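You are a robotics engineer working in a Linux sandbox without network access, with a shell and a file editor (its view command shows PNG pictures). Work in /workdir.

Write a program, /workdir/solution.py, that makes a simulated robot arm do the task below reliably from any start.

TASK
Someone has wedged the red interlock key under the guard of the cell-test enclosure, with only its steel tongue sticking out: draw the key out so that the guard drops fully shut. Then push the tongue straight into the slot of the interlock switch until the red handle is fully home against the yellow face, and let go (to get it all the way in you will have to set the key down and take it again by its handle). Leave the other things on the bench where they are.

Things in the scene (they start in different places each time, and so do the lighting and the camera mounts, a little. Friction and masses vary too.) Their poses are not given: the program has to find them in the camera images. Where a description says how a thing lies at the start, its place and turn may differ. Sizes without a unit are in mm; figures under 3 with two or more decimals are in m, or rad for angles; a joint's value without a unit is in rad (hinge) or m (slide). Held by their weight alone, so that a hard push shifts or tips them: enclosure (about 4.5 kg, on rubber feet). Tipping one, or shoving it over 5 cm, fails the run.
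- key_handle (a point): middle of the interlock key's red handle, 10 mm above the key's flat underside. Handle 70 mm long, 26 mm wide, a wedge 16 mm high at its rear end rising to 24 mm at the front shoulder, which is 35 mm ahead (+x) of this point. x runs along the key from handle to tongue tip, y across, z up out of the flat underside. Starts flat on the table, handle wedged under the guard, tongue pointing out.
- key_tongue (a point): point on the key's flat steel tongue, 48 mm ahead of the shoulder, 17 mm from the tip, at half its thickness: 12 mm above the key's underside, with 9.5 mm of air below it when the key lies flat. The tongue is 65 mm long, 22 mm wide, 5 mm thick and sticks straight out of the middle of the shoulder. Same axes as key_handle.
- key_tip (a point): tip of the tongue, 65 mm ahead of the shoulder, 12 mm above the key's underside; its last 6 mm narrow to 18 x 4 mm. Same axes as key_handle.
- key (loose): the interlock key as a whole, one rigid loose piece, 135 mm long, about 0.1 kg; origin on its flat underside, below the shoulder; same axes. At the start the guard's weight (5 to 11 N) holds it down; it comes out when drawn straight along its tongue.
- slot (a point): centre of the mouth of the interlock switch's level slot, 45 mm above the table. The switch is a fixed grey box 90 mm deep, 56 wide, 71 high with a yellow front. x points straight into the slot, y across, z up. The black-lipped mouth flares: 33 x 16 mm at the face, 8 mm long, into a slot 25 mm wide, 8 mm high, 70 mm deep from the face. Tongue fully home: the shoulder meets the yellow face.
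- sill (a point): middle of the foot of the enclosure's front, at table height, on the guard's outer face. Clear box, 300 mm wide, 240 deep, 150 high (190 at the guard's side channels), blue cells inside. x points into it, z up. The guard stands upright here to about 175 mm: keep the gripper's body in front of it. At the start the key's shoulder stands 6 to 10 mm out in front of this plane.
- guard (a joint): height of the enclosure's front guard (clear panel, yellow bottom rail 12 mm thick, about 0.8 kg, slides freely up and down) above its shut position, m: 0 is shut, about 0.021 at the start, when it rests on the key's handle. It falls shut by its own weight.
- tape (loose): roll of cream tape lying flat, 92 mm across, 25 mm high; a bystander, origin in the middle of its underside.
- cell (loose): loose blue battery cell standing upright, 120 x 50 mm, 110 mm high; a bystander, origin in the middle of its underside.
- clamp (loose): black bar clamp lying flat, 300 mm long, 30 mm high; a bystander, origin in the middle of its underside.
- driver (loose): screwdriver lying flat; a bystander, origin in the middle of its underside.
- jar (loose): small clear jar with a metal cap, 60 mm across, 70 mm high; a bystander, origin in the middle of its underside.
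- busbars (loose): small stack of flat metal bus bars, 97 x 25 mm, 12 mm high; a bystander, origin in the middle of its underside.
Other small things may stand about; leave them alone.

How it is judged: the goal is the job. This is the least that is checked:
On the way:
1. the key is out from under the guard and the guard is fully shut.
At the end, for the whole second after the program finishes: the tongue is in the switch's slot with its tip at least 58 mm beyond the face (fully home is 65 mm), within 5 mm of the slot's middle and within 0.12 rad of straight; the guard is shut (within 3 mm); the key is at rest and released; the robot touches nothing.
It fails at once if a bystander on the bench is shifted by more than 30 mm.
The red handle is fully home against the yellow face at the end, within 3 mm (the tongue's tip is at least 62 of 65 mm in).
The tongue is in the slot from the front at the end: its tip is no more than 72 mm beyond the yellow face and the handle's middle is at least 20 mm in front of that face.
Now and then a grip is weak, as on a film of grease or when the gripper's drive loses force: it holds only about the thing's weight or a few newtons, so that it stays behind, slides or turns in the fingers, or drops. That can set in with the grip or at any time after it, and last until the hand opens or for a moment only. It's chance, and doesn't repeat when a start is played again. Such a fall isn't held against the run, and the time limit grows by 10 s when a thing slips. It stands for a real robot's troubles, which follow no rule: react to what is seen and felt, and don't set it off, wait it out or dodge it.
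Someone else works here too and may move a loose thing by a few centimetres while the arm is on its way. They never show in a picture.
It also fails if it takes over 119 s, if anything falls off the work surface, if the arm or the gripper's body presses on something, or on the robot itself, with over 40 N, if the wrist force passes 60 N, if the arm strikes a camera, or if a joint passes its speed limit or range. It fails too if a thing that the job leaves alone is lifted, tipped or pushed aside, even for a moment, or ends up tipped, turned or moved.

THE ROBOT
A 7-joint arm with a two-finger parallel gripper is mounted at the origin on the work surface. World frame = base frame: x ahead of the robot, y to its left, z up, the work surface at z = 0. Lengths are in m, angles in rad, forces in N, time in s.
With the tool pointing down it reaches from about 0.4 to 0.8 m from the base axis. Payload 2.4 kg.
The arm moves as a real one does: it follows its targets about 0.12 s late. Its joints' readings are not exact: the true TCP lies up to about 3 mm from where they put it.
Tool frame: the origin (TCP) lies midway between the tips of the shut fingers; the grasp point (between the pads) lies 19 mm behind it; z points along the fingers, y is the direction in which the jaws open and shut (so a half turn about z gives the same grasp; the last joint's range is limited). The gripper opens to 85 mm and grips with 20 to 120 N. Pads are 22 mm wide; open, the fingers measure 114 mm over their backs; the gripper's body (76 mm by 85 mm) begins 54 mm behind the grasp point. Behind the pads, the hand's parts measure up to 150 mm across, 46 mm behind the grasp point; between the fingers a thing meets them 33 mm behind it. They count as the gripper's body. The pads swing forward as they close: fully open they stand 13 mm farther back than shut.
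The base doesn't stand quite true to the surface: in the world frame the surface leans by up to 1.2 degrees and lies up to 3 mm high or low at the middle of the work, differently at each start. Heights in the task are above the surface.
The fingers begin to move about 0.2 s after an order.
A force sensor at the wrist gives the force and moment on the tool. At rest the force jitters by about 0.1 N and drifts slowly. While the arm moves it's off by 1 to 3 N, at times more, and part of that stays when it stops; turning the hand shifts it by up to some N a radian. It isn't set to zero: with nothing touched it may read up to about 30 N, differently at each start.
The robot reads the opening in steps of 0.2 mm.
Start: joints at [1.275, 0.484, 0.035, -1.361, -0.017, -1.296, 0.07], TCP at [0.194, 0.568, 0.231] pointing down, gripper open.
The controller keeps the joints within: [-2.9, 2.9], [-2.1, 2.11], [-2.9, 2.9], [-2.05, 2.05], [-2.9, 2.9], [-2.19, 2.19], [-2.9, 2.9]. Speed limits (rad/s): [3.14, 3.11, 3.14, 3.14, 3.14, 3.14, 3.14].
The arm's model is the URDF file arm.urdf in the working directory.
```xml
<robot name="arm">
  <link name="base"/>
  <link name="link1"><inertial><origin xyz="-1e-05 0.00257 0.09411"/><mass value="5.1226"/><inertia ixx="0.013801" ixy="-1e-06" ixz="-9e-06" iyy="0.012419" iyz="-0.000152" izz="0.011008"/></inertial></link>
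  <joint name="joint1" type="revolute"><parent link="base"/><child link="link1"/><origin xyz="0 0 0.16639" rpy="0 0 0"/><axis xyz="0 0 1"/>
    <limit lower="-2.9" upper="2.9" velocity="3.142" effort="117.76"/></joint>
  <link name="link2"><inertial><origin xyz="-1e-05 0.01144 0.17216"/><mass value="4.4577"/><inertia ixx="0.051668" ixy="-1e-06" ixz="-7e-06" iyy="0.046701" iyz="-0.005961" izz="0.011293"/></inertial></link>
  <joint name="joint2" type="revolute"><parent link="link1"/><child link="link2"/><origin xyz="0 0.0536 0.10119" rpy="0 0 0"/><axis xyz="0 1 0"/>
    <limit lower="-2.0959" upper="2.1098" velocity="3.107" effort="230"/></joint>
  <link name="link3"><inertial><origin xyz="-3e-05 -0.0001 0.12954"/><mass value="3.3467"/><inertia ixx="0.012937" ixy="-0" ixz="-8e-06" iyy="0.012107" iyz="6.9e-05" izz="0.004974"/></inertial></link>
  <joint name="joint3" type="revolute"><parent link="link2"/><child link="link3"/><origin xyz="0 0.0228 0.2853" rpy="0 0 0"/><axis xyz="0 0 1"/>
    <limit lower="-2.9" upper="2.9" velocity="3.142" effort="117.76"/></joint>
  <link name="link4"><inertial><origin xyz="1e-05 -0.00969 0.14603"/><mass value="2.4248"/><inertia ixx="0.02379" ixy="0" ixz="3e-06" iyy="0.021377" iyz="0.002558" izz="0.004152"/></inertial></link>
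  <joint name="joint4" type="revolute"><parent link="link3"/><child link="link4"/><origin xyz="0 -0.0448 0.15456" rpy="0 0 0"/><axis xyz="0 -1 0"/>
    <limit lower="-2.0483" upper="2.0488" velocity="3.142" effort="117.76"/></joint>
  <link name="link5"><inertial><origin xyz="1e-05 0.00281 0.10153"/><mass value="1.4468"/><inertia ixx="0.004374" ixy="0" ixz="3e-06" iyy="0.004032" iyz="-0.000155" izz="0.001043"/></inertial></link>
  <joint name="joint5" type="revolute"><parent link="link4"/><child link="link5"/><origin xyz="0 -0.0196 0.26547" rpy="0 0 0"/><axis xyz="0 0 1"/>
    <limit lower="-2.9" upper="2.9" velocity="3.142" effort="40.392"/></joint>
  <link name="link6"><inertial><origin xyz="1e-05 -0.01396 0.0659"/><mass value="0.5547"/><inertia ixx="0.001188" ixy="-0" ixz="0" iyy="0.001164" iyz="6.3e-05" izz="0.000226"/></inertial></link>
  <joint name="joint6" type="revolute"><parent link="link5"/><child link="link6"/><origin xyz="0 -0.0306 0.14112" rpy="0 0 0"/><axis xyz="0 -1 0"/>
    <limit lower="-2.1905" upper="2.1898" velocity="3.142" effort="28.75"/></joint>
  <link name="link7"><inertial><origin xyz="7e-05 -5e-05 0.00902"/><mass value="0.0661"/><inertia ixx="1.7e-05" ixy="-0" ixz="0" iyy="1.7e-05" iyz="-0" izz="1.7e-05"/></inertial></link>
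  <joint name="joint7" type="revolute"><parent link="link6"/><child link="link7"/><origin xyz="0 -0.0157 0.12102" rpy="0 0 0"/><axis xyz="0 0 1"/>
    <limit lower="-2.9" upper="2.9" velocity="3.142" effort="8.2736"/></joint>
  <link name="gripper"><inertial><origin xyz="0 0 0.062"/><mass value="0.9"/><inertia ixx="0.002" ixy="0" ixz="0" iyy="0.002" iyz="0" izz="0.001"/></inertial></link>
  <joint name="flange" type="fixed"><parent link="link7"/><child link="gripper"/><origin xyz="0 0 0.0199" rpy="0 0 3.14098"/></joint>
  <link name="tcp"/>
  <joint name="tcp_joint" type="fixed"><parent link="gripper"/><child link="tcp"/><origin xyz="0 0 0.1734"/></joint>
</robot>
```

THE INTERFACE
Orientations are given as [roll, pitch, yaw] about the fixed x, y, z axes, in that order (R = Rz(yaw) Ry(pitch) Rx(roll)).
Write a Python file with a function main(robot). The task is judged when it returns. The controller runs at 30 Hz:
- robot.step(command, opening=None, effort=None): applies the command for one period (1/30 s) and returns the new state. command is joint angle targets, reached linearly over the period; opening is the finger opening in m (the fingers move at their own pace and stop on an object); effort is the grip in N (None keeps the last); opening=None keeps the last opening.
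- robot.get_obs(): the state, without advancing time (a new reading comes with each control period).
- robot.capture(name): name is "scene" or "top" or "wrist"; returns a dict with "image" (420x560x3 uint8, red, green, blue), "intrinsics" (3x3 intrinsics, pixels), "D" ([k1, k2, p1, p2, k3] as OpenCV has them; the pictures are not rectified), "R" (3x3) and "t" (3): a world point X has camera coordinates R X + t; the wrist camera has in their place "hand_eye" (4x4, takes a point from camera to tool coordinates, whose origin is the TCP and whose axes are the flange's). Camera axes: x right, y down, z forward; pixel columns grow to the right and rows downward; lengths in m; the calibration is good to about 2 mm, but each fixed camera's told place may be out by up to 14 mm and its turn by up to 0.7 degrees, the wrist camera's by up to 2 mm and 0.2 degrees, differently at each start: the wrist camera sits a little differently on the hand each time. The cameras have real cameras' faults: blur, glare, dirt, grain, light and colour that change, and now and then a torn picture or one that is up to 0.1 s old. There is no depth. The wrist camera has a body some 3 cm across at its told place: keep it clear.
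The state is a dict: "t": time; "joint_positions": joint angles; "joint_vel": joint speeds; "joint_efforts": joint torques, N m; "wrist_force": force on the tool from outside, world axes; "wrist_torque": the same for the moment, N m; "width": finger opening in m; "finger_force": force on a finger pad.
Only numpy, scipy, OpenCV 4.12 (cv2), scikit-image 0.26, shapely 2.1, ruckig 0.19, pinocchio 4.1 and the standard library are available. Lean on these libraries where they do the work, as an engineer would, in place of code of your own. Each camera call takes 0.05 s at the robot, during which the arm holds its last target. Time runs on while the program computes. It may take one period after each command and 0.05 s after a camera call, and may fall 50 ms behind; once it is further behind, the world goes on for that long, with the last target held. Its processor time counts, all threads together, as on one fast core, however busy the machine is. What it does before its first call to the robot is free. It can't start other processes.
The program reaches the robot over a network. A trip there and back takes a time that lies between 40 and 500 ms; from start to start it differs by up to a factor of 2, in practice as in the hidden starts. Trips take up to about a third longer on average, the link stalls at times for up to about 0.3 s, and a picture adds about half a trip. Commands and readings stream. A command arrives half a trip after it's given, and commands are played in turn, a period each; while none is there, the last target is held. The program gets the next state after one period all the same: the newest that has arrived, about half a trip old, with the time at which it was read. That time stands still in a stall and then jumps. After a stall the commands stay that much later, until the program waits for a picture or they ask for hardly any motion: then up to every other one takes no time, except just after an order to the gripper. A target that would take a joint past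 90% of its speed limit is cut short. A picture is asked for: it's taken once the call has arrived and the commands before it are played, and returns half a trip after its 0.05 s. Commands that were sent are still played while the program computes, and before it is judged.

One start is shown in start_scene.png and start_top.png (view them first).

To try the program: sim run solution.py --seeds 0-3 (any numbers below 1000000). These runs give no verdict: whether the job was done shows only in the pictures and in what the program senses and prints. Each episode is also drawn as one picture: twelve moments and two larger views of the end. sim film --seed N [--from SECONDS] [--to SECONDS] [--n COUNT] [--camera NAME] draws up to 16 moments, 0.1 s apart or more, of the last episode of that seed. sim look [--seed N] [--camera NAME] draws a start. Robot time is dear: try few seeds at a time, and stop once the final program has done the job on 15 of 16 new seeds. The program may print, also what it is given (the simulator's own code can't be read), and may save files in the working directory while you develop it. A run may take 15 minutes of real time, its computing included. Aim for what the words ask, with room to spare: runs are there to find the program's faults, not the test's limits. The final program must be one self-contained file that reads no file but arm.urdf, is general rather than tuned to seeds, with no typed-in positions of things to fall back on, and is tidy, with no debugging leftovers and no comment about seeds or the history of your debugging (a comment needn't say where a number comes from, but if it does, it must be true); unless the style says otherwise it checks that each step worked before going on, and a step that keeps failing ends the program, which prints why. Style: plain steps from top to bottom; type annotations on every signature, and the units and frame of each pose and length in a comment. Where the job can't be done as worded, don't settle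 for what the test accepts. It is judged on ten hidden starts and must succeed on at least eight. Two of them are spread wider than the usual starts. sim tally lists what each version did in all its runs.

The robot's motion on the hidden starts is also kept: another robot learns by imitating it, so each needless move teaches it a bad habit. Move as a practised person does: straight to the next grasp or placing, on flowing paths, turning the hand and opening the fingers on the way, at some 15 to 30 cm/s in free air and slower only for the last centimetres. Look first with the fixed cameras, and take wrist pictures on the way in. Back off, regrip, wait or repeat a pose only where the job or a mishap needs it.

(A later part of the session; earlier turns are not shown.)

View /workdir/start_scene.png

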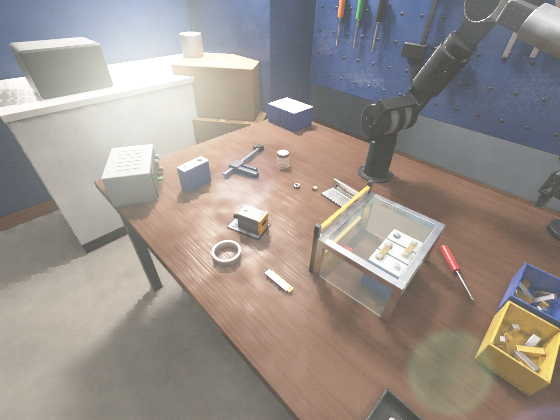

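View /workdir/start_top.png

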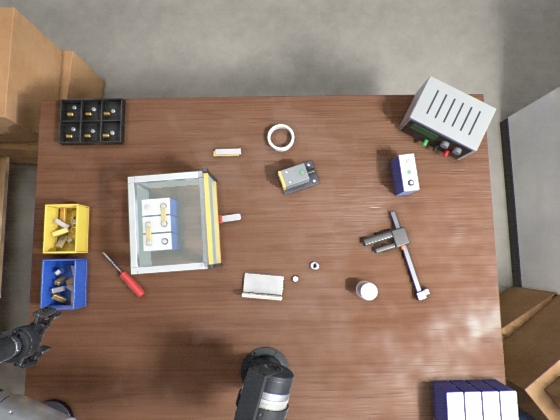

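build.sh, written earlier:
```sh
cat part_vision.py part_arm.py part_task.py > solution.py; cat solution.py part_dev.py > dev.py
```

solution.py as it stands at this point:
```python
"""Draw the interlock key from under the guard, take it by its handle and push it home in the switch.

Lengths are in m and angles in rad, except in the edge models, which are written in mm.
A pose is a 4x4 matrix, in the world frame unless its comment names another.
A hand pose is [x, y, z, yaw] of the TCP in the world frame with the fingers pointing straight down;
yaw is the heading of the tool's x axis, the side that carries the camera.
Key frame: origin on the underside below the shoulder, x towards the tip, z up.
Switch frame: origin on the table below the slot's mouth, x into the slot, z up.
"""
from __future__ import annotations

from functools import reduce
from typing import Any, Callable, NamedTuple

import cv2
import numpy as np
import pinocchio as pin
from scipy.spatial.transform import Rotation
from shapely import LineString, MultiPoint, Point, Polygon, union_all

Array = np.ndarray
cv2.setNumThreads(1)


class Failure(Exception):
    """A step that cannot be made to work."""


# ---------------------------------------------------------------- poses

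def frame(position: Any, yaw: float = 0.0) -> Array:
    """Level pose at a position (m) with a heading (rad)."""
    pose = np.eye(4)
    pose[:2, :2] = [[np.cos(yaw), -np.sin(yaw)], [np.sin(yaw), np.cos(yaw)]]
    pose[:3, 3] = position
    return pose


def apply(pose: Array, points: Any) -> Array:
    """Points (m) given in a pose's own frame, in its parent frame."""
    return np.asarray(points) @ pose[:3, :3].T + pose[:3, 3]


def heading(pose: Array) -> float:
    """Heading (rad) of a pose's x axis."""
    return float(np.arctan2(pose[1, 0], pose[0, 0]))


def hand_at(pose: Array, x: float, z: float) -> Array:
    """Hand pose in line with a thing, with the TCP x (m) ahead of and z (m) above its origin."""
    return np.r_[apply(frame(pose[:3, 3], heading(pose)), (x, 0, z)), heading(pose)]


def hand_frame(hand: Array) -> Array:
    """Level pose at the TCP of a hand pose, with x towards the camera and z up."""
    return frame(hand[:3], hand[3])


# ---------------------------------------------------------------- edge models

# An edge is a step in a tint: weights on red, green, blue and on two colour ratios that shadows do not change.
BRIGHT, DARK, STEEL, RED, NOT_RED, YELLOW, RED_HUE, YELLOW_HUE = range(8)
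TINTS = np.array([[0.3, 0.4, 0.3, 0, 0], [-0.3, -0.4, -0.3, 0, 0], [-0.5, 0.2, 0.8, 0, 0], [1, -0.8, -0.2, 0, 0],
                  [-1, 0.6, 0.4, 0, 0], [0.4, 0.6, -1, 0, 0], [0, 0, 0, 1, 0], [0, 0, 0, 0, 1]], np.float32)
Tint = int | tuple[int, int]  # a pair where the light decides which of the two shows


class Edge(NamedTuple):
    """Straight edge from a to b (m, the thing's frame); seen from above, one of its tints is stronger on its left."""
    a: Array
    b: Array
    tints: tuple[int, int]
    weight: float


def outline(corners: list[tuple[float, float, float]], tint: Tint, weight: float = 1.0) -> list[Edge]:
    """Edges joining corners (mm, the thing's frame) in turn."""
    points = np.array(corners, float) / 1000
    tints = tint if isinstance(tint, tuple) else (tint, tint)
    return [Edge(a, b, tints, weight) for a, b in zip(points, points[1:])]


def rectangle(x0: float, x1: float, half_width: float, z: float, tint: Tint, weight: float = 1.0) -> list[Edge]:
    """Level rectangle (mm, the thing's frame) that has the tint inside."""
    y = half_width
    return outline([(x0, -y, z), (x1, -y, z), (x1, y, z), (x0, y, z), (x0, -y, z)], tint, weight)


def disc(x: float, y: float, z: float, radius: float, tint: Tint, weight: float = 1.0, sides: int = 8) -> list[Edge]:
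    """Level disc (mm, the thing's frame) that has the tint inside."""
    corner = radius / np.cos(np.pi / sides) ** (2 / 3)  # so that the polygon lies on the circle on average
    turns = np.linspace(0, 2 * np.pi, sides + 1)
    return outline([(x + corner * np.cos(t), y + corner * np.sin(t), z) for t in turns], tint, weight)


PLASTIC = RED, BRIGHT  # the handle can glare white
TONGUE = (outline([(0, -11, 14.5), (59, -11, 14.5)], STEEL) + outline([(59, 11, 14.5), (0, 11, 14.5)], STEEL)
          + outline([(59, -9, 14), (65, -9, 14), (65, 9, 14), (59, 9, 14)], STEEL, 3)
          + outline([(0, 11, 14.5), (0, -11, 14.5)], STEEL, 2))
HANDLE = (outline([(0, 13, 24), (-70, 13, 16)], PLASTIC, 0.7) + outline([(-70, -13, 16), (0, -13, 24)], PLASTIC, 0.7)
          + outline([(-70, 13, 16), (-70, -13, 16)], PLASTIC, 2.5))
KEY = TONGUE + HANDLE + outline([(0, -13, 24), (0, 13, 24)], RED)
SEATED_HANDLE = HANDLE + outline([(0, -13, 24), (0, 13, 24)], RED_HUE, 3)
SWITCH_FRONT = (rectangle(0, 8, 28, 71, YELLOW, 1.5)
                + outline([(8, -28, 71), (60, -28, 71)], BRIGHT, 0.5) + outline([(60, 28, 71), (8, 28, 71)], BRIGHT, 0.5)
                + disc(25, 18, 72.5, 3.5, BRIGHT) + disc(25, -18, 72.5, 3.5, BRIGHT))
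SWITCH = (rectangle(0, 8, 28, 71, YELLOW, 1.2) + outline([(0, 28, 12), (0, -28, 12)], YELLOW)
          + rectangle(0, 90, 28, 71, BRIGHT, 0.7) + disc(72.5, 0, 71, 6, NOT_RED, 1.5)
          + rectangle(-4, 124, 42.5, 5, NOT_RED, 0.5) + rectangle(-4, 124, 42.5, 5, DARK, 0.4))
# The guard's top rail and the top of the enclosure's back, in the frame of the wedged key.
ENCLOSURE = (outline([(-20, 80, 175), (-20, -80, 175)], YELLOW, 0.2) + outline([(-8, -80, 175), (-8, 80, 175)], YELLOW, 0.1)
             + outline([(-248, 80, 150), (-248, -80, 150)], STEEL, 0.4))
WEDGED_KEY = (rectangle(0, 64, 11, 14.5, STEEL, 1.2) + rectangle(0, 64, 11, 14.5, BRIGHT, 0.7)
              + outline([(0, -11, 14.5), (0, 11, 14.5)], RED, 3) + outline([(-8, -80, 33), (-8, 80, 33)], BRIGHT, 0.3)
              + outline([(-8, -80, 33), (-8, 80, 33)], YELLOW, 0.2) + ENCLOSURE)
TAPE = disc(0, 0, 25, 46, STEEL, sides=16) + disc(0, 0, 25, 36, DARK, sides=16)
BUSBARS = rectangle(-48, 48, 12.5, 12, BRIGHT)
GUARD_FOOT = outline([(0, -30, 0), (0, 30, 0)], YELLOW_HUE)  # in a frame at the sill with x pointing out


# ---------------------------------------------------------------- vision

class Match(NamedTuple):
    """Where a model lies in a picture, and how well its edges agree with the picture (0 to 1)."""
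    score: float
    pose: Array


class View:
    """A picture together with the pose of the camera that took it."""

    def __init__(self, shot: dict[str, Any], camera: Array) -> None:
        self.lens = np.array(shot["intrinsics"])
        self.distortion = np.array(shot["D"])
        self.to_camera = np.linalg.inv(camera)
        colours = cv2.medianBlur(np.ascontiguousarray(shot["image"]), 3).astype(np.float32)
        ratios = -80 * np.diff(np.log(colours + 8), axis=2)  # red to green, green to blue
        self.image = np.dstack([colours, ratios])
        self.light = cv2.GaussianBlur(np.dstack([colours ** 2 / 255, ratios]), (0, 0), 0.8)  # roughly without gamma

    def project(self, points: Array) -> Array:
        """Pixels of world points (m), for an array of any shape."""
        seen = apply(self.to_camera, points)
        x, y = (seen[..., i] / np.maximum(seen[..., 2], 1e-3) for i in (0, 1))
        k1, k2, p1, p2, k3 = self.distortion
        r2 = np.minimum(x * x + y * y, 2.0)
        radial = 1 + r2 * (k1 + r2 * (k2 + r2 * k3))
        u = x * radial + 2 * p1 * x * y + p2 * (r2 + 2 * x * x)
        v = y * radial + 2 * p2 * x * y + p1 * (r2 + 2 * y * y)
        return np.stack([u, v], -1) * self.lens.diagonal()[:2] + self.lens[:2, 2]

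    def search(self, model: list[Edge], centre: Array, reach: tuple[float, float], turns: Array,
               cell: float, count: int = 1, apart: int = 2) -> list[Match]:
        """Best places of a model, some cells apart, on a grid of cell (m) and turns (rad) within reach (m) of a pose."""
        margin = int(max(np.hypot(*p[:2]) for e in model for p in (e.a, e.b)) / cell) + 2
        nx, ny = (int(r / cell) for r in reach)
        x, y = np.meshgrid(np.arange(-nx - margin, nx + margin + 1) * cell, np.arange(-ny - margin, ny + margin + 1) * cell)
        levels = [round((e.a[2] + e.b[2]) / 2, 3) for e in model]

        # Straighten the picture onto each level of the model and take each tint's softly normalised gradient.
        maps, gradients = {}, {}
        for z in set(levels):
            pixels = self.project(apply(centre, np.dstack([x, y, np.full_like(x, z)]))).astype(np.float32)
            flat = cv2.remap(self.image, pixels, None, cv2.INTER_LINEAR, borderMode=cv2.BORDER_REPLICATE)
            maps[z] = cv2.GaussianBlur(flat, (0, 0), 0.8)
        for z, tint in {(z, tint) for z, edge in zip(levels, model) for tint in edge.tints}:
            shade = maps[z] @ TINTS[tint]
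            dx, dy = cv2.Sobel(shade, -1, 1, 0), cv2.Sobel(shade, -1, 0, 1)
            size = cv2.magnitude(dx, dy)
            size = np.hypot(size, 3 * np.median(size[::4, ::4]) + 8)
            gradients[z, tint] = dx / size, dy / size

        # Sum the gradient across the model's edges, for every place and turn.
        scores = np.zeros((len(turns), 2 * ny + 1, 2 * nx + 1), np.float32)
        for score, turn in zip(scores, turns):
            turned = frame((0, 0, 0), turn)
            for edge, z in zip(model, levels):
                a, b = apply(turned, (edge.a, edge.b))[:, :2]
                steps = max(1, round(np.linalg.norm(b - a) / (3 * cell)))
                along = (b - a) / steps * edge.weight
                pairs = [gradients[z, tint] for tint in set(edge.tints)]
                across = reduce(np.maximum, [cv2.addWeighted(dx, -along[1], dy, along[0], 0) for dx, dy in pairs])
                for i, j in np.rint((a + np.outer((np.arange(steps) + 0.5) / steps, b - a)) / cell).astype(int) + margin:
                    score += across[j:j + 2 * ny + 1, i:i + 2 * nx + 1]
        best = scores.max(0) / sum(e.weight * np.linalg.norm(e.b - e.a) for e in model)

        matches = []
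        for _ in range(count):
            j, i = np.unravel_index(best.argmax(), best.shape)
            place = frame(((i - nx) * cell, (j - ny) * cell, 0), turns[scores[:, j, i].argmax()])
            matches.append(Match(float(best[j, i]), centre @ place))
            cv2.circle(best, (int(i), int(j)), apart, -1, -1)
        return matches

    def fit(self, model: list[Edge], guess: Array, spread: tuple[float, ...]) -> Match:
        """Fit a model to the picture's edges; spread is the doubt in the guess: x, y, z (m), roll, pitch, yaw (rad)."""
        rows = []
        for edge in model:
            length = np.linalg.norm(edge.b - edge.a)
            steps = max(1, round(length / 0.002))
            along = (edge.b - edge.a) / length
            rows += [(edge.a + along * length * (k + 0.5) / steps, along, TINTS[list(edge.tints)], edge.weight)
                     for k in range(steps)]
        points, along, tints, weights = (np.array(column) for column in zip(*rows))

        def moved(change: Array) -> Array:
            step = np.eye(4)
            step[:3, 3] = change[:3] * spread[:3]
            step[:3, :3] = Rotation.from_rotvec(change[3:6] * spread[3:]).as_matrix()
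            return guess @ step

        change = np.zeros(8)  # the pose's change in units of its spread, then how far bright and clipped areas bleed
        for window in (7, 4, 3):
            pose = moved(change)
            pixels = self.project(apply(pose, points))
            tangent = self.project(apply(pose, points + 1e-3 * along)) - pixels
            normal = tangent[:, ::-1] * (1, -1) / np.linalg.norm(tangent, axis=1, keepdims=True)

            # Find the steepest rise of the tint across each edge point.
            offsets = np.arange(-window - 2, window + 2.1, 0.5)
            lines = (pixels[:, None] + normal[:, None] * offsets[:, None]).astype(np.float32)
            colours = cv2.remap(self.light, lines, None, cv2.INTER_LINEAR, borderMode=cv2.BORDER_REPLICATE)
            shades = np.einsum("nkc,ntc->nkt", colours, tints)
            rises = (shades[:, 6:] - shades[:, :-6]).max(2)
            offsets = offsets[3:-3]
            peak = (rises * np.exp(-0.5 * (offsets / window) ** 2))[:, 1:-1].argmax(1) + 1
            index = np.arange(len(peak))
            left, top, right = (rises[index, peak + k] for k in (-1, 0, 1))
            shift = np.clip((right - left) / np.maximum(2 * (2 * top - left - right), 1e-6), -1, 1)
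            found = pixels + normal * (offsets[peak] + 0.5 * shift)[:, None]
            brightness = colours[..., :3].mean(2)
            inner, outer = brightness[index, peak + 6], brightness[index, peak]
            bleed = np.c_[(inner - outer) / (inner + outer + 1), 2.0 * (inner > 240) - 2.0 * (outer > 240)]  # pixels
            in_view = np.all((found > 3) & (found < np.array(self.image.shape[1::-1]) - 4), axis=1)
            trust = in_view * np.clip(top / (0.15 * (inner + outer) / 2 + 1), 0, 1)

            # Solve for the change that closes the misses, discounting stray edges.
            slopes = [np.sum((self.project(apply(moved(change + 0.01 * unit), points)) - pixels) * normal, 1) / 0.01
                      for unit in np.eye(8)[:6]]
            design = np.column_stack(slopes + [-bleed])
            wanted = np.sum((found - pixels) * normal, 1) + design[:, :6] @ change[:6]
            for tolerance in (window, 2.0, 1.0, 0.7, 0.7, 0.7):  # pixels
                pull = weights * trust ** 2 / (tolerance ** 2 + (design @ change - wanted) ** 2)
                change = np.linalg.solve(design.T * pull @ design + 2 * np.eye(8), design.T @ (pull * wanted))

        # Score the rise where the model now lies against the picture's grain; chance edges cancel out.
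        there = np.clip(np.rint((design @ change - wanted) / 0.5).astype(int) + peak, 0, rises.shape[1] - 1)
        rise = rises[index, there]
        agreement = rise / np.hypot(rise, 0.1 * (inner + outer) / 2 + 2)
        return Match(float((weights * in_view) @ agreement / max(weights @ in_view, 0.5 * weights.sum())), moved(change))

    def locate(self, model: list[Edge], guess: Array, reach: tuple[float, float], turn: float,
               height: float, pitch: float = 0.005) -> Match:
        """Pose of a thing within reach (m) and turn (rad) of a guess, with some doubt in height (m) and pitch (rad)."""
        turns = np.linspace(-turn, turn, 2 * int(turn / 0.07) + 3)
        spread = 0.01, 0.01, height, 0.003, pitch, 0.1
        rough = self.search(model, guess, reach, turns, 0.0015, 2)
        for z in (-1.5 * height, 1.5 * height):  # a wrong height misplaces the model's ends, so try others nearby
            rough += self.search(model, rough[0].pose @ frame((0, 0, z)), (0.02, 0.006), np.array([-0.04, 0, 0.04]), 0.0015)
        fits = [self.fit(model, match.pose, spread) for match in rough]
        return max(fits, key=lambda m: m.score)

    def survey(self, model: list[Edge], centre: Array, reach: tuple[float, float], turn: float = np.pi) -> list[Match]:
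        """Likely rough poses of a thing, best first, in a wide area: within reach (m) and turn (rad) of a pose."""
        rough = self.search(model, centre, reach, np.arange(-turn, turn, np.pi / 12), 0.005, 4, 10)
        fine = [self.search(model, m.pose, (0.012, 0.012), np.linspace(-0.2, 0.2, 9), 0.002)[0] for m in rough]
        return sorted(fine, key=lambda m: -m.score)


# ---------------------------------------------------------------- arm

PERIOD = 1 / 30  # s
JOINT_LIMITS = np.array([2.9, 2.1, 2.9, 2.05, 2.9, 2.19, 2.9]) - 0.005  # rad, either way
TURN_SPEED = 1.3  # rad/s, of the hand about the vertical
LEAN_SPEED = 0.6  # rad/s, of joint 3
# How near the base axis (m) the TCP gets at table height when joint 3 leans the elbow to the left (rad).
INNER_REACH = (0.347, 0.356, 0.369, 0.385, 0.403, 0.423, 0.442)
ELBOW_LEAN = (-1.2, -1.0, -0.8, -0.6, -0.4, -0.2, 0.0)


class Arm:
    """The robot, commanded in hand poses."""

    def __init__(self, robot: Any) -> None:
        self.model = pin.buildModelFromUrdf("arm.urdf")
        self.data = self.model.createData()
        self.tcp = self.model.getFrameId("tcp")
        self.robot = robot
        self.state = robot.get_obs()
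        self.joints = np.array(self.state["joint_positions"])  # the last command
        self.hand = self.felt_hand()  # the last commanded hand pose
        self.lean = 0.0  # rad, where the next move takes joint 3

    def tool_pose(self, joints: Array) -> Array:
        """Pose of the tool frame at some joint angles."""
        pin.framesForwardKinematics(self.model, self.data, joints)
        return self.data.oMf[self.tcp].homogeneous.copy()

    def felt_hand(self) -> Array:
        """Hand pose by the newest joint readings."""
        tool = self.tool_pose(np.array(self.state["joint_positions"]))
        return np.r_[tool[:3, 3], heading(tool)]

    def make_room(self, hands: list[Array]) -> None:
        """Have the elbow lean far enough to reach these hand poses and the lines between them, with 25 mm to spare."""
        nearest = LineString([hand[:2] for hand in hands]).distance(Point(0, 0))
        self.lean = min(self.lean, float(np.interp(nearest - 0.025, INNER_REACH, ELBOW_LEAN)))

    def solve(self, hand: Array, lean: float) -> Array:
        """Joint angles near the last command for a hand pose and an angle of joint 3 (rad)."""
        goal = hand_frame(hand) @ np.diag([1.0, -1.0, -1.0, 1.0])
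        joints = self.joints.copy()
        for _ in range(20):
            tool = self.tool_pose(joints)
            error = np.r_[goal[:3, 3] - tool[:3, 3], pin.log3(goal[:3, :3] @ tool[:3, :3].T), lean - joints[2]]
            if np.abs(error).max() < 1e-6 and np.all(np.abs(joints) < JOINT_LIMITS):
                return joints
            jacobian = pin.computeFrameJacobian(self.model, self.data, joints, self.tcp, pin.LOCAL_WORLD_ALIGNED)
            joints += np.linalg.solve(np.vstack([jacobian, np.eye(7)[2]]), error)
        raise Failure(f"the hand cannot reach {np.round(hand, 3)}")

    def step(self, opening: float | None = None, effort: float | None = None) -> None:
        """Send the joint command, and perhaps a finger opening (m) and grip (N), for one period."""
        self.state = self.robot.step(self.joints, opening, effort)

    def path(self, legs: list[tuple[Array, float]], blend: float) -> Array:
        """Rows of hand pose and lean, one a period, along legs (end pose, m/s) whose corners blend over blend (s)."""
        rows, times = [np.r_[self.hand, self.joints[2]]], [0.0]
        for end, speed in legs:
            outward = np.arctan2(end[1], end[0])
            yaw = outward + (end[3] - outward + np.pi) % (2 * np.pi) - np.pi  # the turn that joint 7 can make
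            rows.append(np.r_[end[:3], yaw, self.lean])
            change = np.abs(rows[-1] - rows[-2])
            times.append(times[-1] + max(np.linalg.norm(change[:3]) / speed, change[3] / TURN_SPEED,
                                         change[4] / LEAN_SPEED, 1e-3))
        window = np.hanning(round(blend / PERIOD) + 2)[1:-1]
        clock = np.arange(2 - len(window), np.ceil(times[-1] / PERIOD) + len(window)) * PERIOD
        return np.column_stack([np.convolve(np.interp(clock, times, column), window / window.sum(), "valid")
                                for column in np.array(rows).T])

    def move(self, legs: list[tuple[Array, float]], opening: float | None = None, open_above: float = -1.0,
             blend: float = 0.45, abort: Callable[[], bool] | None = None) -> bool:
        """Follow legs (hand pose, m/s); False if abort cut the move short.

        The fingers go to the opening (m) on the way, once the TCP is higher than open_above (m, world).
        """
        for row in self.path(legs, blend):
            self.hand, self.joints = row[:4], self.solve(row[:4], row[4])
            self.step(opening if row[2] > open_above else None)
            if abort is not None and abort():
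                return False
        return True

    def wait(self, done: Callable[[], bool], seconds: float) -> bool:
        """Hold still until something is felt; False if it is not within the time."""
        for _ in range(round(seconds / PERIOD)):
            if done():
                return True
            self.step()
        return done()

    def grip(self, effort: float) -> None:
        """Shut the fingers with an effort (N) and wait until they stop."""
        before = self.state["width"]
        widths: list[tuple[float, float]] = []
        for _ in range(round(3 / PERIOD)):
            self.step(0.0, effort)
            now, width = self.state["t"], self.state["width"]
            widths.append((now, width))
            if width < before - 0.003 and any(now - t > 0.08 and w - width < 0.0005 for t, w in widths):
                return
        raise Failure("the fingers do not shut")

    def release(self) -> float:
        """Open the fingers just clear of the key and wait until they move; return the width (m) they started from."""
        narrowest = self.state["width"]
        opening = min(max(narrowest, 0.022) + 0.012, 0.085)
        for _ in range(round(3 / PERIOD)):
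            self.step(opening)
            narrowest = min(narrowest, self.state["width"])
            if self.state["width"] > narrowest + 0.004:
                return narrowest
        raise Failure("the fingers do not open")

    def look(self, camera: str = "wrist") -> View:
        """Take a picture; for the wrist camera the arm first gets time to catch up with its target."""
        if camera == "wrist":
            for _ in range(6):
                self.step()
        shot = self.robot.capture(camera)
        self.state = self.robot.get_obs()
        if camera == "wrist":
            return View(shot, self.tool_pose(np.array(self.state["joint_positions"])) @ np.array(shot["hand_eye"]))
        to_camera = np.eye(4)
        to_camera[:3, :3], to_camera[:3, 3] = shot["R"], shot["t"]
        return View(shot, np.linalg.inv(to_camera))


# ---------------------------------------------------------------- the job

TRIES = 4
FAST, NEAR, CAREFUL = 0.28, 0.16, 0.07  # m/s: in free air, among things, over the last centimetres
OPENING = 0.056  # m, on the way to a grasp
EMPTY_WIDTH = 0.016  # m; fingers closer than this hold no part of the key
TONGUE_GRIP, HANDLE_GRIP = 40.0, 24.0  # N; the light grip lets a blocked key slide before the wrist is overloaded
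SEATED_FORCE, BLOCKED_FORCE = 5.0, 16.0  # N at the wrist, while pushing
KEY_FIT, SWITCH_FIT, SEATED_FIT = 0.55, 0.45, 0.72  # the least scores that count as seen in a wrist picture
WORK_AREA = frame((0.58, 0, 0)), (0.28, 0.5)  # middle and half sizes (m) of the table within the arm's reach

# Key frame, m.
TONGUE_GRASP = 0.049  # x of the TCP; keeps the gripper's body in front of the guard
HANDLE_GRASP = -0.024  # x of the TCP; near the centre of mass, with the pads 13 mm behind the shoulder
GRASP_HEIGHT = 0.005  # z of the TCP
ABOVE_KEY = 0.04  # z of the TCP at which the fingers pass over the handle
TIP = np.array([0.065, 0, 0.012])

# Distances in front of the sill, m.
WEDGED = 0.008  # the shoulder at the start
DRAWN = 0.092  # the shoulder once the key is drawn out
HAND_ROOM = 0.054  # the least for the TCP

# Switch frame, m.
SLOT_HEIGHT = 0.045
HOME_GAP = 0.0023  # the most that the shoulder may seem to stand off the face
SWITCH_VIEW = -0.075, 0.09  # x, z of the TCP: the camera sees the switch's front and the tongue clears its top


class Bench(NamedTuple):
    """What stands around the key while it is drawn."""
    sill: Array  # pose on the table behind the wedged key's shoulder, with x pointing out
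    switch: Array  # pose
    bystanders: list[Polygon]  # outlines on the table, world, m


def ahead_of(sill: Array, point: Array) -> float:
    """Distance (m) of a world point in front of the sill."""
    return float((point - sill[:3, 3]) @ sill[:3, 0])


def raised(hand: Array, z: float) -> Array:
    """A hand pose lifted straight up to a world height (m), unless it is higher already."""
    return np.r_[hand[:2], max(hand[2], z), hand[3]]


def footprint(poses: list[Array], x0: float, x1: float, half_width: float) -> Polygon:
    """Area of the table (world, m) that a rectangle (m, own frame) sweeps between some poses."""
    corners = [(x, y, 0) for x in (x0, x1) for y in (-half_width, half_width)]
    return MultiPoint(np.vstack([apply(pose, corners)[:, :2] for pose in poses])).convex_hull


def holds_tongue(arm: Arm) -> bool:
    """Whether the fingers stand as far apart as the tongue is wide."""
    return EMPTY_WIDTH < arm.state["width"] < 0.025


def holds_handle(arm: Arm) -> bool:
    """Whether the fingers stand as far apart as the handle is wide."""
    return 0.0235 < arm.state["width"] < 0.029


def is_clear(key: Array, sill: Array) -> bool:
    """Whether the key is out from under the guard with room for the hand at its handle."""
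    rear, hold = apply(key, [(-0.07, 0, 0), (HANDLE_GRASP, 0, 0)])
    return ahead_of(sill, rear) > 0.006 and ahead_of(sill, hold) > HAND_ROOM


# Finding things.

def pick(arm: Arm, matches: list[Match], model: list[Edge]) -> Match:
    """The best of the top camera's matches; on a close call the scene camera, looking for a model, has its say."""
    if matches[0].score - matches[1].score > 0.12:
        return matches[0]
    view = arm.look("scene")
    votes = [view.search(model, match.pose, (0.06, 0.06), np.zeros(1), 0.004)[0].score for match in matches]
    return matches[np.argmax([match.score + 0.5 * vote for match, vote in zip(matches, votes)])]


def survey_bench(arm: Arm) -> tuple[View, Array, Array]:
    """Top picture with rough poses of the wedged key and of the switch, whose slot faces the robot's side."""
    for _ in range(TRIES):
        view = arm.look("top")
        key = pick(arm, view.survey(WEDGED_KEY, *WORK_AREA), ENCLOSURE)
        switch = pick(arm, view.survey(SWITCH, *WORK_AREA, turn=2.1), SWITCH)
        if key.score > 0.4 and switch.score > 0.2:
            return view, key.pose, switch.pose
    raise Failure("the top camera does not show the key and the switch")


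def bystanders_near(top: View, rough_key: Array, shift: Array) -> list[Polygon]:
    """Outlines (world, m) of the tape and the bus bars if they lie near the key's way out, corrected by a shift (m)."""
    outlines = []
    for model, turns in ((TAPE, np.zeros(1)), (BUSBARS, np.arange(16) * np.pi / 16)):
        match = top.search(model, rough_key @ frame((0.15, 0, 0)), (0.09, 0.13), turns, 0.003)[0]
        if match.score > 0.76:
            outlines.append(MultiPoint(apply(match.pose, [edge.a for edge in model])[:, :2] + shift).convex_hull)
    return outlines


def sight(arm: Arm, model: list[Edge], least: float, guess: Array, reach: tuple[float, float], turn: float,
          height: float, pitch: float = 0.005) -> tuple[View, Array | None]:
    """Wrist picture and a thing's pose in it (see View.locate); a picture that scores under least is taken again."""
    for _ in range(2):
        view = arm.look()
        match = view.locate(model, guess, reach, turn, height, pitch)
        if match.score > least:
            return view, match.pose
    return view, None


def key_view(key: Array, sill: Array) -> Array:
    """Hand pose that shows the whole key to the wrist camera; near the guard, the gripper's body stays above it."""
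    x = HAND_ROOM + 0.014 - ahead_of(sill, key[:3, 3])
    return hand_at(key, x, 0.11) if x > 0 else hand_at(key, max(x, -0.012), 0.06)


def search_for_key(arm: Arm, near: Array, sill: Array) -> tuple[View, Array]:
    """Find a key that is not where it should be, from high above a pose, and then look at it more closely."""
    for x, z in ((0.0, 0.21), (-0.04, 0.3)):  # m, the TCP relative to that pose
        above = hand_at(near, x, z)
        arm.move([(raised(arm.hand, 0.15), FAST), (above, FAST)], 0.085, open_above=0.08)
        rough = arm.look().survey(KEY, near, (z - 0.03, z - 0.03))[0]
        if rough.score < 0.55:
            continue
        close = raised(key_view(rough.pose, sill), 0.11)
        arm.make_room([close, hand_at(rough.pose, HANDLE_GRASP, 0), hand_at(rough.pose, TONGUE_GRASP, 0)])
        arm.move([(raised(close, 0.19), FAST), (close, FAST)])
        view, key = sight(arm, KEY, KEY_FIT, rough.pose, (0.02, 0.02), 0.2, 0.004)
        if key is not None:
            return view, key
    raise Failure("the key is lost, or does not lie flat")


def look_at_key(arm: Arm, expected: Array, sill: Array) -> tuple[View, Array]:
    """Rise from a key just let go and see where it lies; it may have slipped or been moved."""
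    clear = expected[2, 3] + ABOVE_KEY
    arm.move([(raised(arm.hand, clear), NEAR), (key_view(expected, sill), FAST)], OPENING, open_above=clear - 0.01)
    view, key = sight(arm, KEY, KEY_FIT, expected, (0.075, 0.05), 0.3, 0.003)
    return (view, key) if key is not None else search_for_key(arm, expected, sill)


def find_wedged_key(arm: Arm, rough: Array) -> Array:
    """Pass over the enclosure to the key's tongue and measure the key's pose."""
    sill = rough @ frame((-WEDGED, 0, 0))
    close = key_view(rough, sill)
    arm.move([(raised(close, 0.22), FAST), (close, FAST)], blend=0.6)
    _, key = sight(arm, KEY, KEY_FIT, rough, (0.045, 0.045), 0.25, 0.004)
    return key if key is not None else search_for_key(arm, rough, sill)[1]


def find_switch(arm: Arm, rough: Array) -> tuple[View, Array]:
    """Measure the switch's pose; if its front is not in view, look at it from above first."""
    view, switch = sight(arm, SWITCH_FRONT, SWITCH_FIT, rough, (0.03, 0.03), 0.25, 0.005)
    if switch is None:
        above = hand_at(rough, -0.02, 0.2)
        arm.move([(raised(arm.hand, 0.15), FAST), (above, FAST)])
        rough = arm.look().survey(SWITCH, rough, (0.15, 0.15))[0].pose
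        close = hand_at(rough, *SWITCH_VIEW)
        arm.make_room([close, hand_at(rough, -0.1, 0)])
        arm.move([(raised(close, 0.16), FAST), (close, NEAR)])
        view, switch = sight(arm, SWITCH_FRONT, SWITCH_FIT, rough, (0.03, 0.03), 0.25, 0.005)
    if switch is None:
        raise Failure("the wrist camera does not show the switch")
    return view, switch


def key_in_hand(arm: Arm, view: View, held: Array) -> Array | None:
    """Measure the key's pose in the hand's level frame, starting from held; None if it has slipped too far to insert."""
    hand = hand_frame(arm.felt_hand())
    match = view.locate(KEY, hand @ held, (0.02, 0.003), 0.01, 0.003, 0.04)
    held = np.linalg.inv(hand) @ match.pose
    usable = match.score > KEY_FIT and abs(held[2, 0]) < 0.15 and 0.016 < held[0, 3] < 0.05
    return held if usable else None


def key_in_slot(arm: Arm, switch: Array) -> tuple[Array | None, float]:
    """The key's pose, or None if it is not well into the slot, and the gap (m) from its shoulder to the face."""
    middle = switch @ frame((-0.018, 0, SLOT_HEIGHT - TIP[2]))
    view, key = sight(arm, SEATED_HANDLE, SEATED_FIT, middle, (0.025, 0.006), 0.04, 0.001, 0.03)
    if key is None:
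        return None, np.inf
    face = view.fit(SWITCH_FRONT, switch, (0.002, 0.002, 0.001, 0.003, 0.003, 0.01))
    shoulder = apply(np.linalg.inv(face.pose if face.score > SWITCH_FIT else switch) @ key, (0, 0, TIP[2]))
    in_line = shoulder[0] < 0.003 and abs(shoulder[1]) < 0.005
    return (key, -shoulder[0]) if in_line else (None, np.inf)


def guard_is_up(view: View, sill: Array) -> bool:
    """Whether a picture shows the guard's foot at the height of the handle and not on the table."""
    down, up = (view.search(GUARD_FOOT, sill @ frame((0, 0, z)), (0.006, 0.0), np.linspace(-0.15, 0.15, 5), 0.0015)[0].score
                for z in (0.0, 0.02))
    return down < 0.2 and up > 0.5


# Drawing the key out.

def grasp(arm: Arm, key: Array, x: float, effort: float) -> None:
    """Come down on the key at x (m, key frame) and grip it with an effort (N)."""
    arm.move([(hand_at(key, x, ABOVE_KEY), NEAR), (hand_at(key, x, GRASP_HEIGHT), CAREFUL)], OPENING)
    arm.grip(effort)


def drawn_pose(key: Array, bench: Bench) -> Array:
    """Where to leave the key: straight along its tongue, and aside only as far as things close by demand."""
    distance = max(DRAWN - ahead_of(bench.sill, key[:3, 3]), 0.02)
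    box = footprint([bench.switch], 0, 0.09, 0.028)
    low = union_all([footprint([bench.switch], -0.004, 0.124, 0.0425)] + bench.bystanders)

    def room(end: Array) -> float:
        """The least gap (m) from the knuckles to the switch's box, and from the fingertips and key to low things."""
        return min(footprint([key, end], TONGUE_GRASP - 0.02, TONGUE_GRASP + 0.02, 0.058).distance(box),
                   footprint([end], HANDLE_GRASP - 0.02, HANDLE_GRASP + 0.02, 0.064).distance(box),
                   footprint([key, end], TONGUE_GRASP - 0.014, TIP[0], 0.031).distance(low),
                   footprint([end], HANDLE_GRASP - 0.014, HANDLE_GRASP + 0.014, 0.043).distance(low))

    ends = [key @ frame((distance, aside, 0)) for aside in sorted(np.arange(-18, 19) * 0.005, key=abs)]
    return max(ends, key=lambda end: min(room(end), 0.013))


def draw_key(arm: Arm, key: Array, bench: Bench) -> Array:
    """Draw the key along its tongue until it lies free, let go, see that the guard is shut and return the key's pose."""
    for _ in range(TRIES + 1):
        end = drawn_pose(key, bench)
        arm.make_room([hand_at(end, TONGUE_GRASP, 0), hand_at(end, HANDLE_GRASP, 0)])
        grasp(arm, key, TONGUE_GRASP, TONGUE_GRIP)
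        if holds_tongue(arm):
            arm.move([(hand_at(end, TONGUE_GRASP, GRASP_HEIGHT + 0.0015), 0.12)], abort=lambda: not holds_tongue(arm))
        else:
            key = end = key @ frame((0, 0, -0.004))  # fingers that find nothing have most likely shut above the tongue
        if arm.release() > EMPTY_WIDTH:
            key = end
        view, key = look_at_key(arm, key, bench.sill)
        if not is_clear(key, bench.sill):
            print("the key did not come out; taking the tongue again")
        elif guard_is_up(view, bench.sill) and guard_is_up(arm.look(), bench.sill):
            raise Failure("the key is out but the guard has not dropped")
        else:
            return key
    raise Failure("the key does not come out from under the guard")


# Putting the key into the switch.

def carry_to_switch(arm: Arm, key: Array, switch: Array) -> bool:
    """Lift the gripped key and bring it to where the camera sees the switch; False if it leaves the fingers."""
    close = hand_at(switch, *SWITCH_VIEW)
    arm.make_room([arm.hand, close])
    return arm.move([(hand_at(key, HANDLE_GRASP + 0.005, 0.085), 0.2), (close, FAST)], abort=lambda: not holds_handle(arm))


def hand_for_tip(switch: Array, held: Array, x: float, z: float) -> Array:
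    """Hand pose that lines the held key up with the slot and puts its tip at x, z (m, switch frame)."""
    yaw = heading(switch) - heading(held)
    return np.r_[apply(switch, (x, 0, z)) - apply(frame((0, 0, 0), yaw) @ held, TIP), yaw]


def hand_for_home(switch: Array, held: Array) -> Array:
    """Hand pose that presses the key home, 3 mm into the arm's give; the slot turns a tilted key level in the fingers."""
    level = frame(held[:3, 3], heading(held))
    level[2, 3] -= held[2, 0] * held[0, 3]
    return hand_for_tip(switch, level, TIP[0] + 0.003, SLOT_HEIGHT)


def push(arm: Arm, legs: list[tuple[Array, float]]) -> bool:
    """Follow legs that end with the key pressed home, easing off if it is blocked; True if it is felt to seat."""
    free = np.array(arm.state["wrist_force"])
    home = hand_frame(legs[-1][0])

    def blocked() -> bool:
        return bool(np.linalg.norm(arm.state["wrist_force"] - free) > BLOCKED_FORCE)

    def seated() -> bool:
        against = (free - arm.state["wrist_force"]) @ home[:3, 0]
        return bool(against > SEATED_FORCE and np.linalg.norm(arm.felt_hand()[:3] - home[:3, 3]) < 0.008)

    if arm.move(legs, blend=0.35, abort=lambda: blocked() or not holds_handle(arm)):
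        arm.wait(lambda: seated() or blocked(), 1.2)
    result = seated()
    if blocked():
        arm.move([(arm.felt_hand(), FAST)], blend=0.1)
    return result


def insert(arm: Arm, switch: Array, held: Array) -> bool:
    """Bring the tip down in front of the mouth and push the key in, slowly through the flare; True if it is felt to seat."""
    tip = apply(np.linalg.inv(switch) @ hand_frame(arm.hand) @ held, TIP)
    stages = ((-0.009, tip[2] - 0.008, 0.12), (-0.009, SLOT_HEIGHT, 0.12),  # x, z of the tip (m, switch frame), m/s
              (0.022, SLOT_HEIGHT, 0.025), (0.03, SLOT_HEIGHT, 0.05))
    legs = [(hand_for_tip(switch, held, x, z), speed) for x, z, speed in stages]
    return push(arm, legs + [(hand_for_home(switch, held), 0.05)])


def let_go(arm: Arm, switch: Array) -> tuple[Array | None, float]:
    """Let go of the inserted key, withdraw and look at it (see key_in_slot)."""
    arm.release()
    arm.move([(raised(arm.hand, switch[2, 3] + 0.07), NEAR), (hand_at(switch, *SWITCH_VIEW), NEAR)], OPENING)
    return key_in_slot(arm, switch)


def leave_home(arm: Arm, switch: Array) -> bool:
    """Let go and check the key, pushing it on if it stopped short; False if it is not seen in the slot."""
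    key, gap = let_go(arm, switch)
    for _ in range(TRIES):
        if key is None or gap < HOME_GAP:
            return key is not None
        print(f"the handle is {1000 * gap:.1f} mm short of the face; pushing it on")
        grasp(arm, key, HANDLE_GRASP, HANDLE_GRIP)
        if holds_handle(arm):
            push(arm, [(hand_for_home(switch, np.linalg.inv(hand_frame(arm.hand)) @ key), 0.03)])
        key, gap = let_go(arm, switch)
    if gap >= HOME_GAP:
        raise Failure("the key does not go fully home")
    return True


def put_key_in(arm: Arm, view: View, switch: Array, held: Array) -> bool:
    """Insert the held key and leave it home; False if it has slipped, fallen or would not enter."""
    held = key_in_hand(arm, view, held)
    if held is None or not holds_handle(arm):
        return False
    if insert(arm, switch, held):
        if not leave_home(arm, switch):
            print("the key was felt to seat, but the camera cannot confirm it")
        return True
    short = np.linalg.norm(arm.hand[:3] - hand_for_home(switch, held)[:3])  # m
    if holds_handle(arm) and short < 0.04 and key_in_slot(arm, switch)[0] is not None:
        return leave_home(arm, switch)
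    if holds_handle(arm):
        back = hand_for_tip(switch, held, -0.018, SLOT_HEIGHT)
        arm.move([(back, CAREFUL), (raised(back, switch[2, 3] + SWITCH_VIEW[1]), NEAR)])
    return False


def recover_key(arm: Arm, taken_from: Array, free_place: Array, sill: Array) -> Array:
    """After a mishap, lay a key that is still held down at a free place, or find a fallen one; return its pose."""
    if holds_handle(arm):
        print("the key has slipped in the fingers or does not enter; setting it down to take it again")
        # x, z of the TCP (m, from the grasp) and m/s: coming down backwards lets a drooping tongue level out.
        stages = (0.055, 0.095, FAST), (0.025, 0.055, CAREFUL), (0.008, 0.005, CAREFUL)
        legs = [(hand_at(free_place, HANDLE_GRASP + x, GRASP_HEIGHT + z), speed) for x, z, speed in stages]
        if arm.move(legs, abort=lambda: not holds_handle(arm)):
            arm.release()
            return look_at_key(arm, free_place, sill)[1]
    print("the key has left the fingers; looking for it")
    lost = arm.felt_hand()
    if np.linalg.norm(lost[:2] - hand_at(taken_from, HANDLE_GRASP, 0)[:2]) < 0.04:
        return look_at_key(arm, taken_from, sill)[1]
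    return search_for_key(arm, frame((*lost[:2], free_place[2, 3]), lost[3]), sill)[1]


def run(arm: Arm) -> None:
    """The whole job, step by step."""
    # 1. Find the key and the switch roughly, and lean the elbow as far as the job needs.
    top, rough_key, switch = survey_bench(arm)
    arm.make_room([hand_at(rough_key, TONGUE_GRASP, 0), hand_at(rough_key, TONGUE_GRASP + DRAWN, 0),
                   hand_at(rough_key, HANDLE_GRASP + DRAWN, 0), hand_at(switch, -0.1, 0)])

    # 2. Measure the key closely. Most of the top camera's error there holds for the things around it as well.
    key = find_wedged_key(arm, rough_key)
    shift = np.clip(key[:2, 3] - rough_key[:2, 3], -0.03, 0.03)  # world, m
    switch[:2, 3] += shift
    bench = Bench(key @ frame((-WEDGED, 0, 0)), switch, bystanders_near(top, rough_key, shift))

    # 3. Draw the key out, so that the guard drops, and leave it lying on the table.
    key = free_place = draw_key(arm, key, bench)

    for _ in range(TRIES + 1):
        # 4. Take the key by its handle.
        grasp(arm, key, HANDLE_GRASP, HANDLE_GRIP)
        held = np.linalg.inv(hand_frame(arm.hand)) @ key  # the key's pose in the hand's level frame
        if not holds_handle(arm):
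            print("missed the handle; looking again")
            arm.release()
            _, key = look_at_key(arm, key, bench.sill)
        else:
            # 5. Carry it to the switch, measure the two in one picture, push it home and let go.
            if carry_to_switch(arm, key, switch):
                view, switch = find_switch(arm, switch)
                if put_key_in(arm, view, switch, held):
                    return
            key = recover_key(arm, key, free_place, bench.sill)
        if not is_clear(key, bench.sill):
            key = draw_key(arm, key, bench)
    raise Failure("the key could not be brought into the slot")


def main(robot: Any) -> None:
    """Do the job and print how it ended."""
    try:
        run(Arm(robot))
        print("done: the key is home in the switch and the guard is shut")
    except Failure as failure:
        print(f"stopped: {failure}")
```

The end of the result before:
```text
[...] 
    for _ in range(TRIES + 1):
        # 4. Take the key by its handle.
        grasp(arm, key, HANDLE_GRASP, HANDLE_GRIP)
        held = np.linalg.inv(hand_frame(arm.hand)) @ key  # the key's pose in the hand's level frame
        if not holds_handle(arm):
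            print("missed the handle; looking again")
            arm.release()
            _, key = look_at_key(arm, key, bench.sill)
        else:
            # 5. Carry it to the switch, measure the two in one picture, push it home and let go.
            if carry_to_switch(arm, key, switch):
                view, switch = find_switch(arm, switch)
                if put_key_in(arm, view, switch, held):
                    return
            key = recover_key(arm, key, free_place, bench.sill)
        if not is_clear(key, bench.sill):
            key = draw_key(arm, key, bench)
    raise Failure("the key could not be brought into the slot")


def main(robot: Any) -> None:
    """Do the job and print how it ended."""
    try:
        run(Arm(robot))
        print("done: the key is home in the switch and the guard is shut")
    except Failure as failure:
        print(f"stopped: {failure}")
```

```bash
cd /workdir; cat > t12.py <<'E'
from solution import *
class R:
    def get_obs(s): return {'joint_positions':np.array([1.275, 0.484, 0.035, -1.361, -0.017, -1.296, 0.07])}
a=Arm(R())
for z in (.11,.22):
  out=[]
  for lean in ELBOW_LEAN:
    a.joints=np.array([0,.7,0,-1.5,0,-.9,0.])
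    for l in np.linspace(0,lean,20): a.joints=a.solve(np.array([.55,0,z,0]),l)
    for r in np.arange(.55,.95,.002):
        try: j=a.solve(np.array([r,0,z,0]),lean)
        except Exception: break
        if j[3]>-.35: break
        a.joints=j
    out.append(round(float(r),3))
  print(z,out)
E
python t12.py
```

```text
0.11 [0.802, 0.804, 0.806, 0.808, 0.812, 0.816, 0.82]
0.22 [0.772, 0.774, 0.776, 0.78, 0.784, 0.788, 0.792]
```

```bash
cd /workdir; python - <<'E'
def sub(f,pairs):
    s=open(f).read()
    for a,b in pairs:
        assert a in s,a
        s=s.replace(a,b)
    open(f,'w').write(s)
sub('part_arm.py',[('''        """Have the elbow lean far enough to reach these hand poses and the lines between them, with 25 mm to spare."""
        nearest = LineString([hand[:2] for hand in hands]).distance(Point(0, 0))
        self.lean = min(self.lean, float(np.interp(nearest - 0.025, INNER_REACH, ELBOW_LEAN)))
''','''        """Have the elbow lean far enough to reach these hand poses and the lines between them, with room to spare."""
        nearest = LineString([hand[:2] for hand in hands]).distance(Point(0, 0))  # m
        twist = max(outward(hand) - reachable_yaw(hand) for hand in hands)  # rad; leaning takes some off joint 7
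        self.lean = min(self.lean, np.interp(nearest - 0.025, INNER_REACH, ELBOW_LEAN), (2.65 - twist) / 0.6)
'''),('''            outward = np.arctan2(end[1], end[0])
            yaw = outward + (end[3] - outward + np.pi) % (2 * np.pi) - np.pi  # the turn that joint 7 can make
            rows.append(np.r_[end[:3], yaw, self.lean])
''','''            rows.append(np.r_[end[:3], reachable_yaw(end), self.lean])
'''),('''class Arm:''','''def outward(hand: Array) -> float:
    """Heading (rad) from the base to a hand pose."""
    return float(np.arctan2(hand[1], hand[0]))


def reachable_yaw(hand: Array) -> float:
    """A hand pose's yaw (rad), give or take whole turns, that keeps joint 7 nearest its middle."""
    return outward(hand) + (hand[3] - outward(hand) + np.pi) % (2 * np.pi) - np.pi


class Arm:''')])
sub('part_vision.py',[
('''SWITCH_FRONT = (rectangle(0, 8, 28, 71, YELLOW, 1.5)
                + outline([(8, -28, 71), (60, -28, 71)], BRIGHT, 0.5) + outline([(60, 28, 71), (8, 28, 71)], BRIGHT, 0.5)
''','''SWITCH_FRONT = (rectangle(0, 8, 28, 71, YELLOW, 1.5) + outline([(8, -28, 71), (60, -28, 71)], BRIGHT, 0.5)
                + outline([(60, 28, 71), (8, 28, 71)], BRIGHT, 0.5)
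'''),
('YELLOW, 0.2) + outline([(-8, -80, 175)','YELLOW, 0.2)\n             + outline([(-8, -80, 175)'),
('"""Best places of a model, some cells apart, on a grid of cell (m) and turns (rad) within reach (m) of a pose."""','"""Best places of a model, some cells apart, over turns (rad) and cells (m) within reach (m) of a pose."""'),
('x, y = np.meshgrid(np.arange(-nx - margin, nx + margin + 1) * cell, np.arange(-ny - margin, ny + margin + 1) * cell)','x, y = np.meshgrid(*(np.arange(-n - margin, n + margin + 1) * cell for n in (nx, ny)))'),
('''                for i, j in np.rint((a + np.outer((np.arange(steps) + 0.5) / steps, b - a)) / cell).astype(int) + margin:''','''                samples = a + np.outer((np.arange(steps) + 0.5) / steps, b - a)
                for i, j in np.rint(samples / cell).astype(int) + margin:'''),
('''        return Match(float((weights * in_view) @ agreement / max(weights @ in_view, 0.5 * weights.sum())), moved(change))''','''        score = (weights * in_view) @ agreement / max(weights @ in_view, 0.5 * weights.sum())
        return Match(float(score), moved(change))'''),
("# Score the rise where the model now lies against the picture's grain; chance edges cancel out.","# Score the rise where the model now lies against the brightness there; chance edges cancel out."),
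('''            rough += self.search(model, rough[0].pose @ frame((0, 0, z)), (0.02, 0.006), np.array([-0.04, 0, 0.04]), 0.0015)''','''            other = rough[0].pose @ frame((0, 0, z))
            rough += self.search(model, other, (0.02, 0.006), np.array([-0.04, 0, 0.04]), 0.0015)'''),
("PLASTIC = RED","# Key frame for the key's parts, switch frame for the switch, middle of the underside for the tape and the bus bars.\nPLASTIC = RED"),
("(0 to 1)","(at most 1)"),
("def moved(change: Array) -> Array:\n","def moved(change: Array) -> Array:\n            \"\"\"The guess after a change.\"\"\"\n"),
])
sub('part_task.py',[
('''"""Measure the key's pose in the hand's level frame, starting from held; None if it has slipped too far to insert."""''','''"""Measure the key's pose in the hand's level frame, starting from held; None if it has slipped too far."""'''),
('''    down, up = (view.search(GUARD_FOOT, sill @ frame((0, 0, z)), (0.006, 0.0), np.linspace(-0.15, 0.15, 5), 0.0015)[0].score
                for z in (0.0, 0.02))''','''    turns = np.linspace(-0.15, 0.15, 5)  # rad; the key may have lain askew under the guard
    down, up = (view.search(GUARD_FOOT, sill @ frame((0, 0, z)), (0.006, 0.0), turns, 0.0015)[0].score
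                for z in (0.0, 0.02))'''),
('''"""Draw the key along its tongue until it lies free, let go, see that the guard is shut and return the key's pose."""''','''"""Draw the key by its tongue until it lies free, let go, see that the guard is down; return the key's pose."""'''),
('''    return arm.move([(hand_at(key, HANDLE_GRASP + 0.005, 0.085), 0.2), (close, FAST)], abort''','''    lifted = hand_at(key, HANDLE_GRASP + 0.005, 0.085)  # the key clears the switch and the low things on the bench
    return arm.move([(lifted, 0.2), (close, FAST)], abort'''),
("3 mm into the arm's give; the slot turns a tilted key level in the fingers.","3 mm into the arm's give; the slot levels a tilted key in the fingers."),
("and push the key in, slowly through the flare; True if it is felt to seat.","and push, slowly through the flare; True if the key is felt to seat."),
("    def blocked() -> bool:\n","    def blocked() -> bool:\n        \"\"\"Whether the wrist feels more force than a push should take.\"\"\"\n"),
("    def seated() -> bool:\n","    def seated() -> bool:\n        \"\"\"Whether the switch pushes back with the hand at the end of its way.\"\"\"\n"),
("    for _ in range(TRIES + 1):\n        end","    for _ in range(TRIES):\n        end"),("for _ in range(TRIES + 1):","for _ in range(TRIES):"),("TRIES = 4","TRIES = 5"),
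('''            key = recover_key(arm, key, free_place, bench.sill)
        if not''','''            key = recover_key(arm, key, free_place, bench.sill)

        # After a mishap the key may lie too near the guard for the hand.
        if not'''),
])
E
sh build.sh; awk 'length>120{print FILENAME": "FNR": "length}' solution.py; cat > t13.py <<'E'
from solution import *
rng=np.random.default_rng(0)
class R:
    def __init__(s): s.q=np.array([1.275, 0.484, 0.035, -1.361, -0.017, -1.296, 0.07]);s.v=0
    def get_obs(s): return {'joint_positions':s.q}
    def step(s,q,*a): s.v=max(s.v,np.abs(q-s.q).max()*30);s.q=q;return s.get_obs()
bad=0;V=[];clear=[]
for n in range(300):
    k=frame((rng.uniform(.36,.76),rng.uniform(.03,.36),0),np.radians(rng.uniform(-118,-65)));w=frame((rng.uniform(.40,.73),rng.uniform(-.36,-.02),0),np.radians(rng.uniform(-90,5)))
    if np.hypot(*w[:2,3])<.44 or np.hypot(*k[:2,3])>.78: continue
    r=R();a=Arm(r)
    try:
        a.make_room([hand_at(k,TONGUE_GRASP,0),hand_at(k,TONGUE_GRASP+DRAWN,0),hand_at(k,HANDLE_GRASP+DRAWN,0),hand_at(w,-.1,0)])
        c=hand_at(k,.06,.11);a.move([(raised(c,.22),FAST),(c,FAST)],blend=.6);a.move([(hand_at(k,.049,.005),NEAR)]);a.move([(hand_at(k,.133,.005),.12)])
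        a.move([(hand_at(k,.06,.005),NEAR)]);c=hand_at(w,*SWITCH_VIEW);a.make_room([a.hand,c]);a.move([(hand_at(k,.065,.085),.2),(c,FAST)])
        held=frame((.024,0,-.005));st=((-0.009,.089,.12),(-.009,.045,.12),(.022,.045,.025));legs=[(hand_for_tip(w,held,x,z),s) for x,z,s in st]+[(hand_for_home(w,held),.05)]
        P=np.array([apply(np.linalg.inv(w)@hand_frame(p[:4])@held,TIP) for p in a.path(legs,.35)]);clear.append(P[(P[:,2]<.078)&(P[:,2]>.0465),0].max())
        a.move(legs,blend=.35);V.append(r.v)
    except Failure as e: bad+=1;print(k[:2,3].round(2),round(heading(k),2),w[:2,3].round(2),round(heading(w),2),e)
print(len(V),bad,max(V),max(clear))
E
python t13.py
```

```text
[0.36 0.15] -1.99 [ 0.62 -0.27] -0.41 the hand cannot reach [ 0.334  0.082  0.005 -1.987]
[0.36 0.19] -1.89 [ 0.72 -0.05] 0.02 the hand cannot reach [ 0.332  0.092  0.005 -1.89 ]
[0.38 0.12] -2.0 [ 0.41 -0.17] -1.27 the hand cannot reach [ 0.342  0.035  0.005 -1.998]
[0.38 0.1 ] -1.98 [ 0.45 -0.32] -0.95 the hand cannot reach [ 0.344  0.02   0.005 -1.982]
[0.38 0.25] -2.05 [ 0.42 -0.35] -0.62 the hand cannot reach [ 0.319  0.13   0.005 -2.048]
268 5 1.931991030292442 -0.008140545971971308
```

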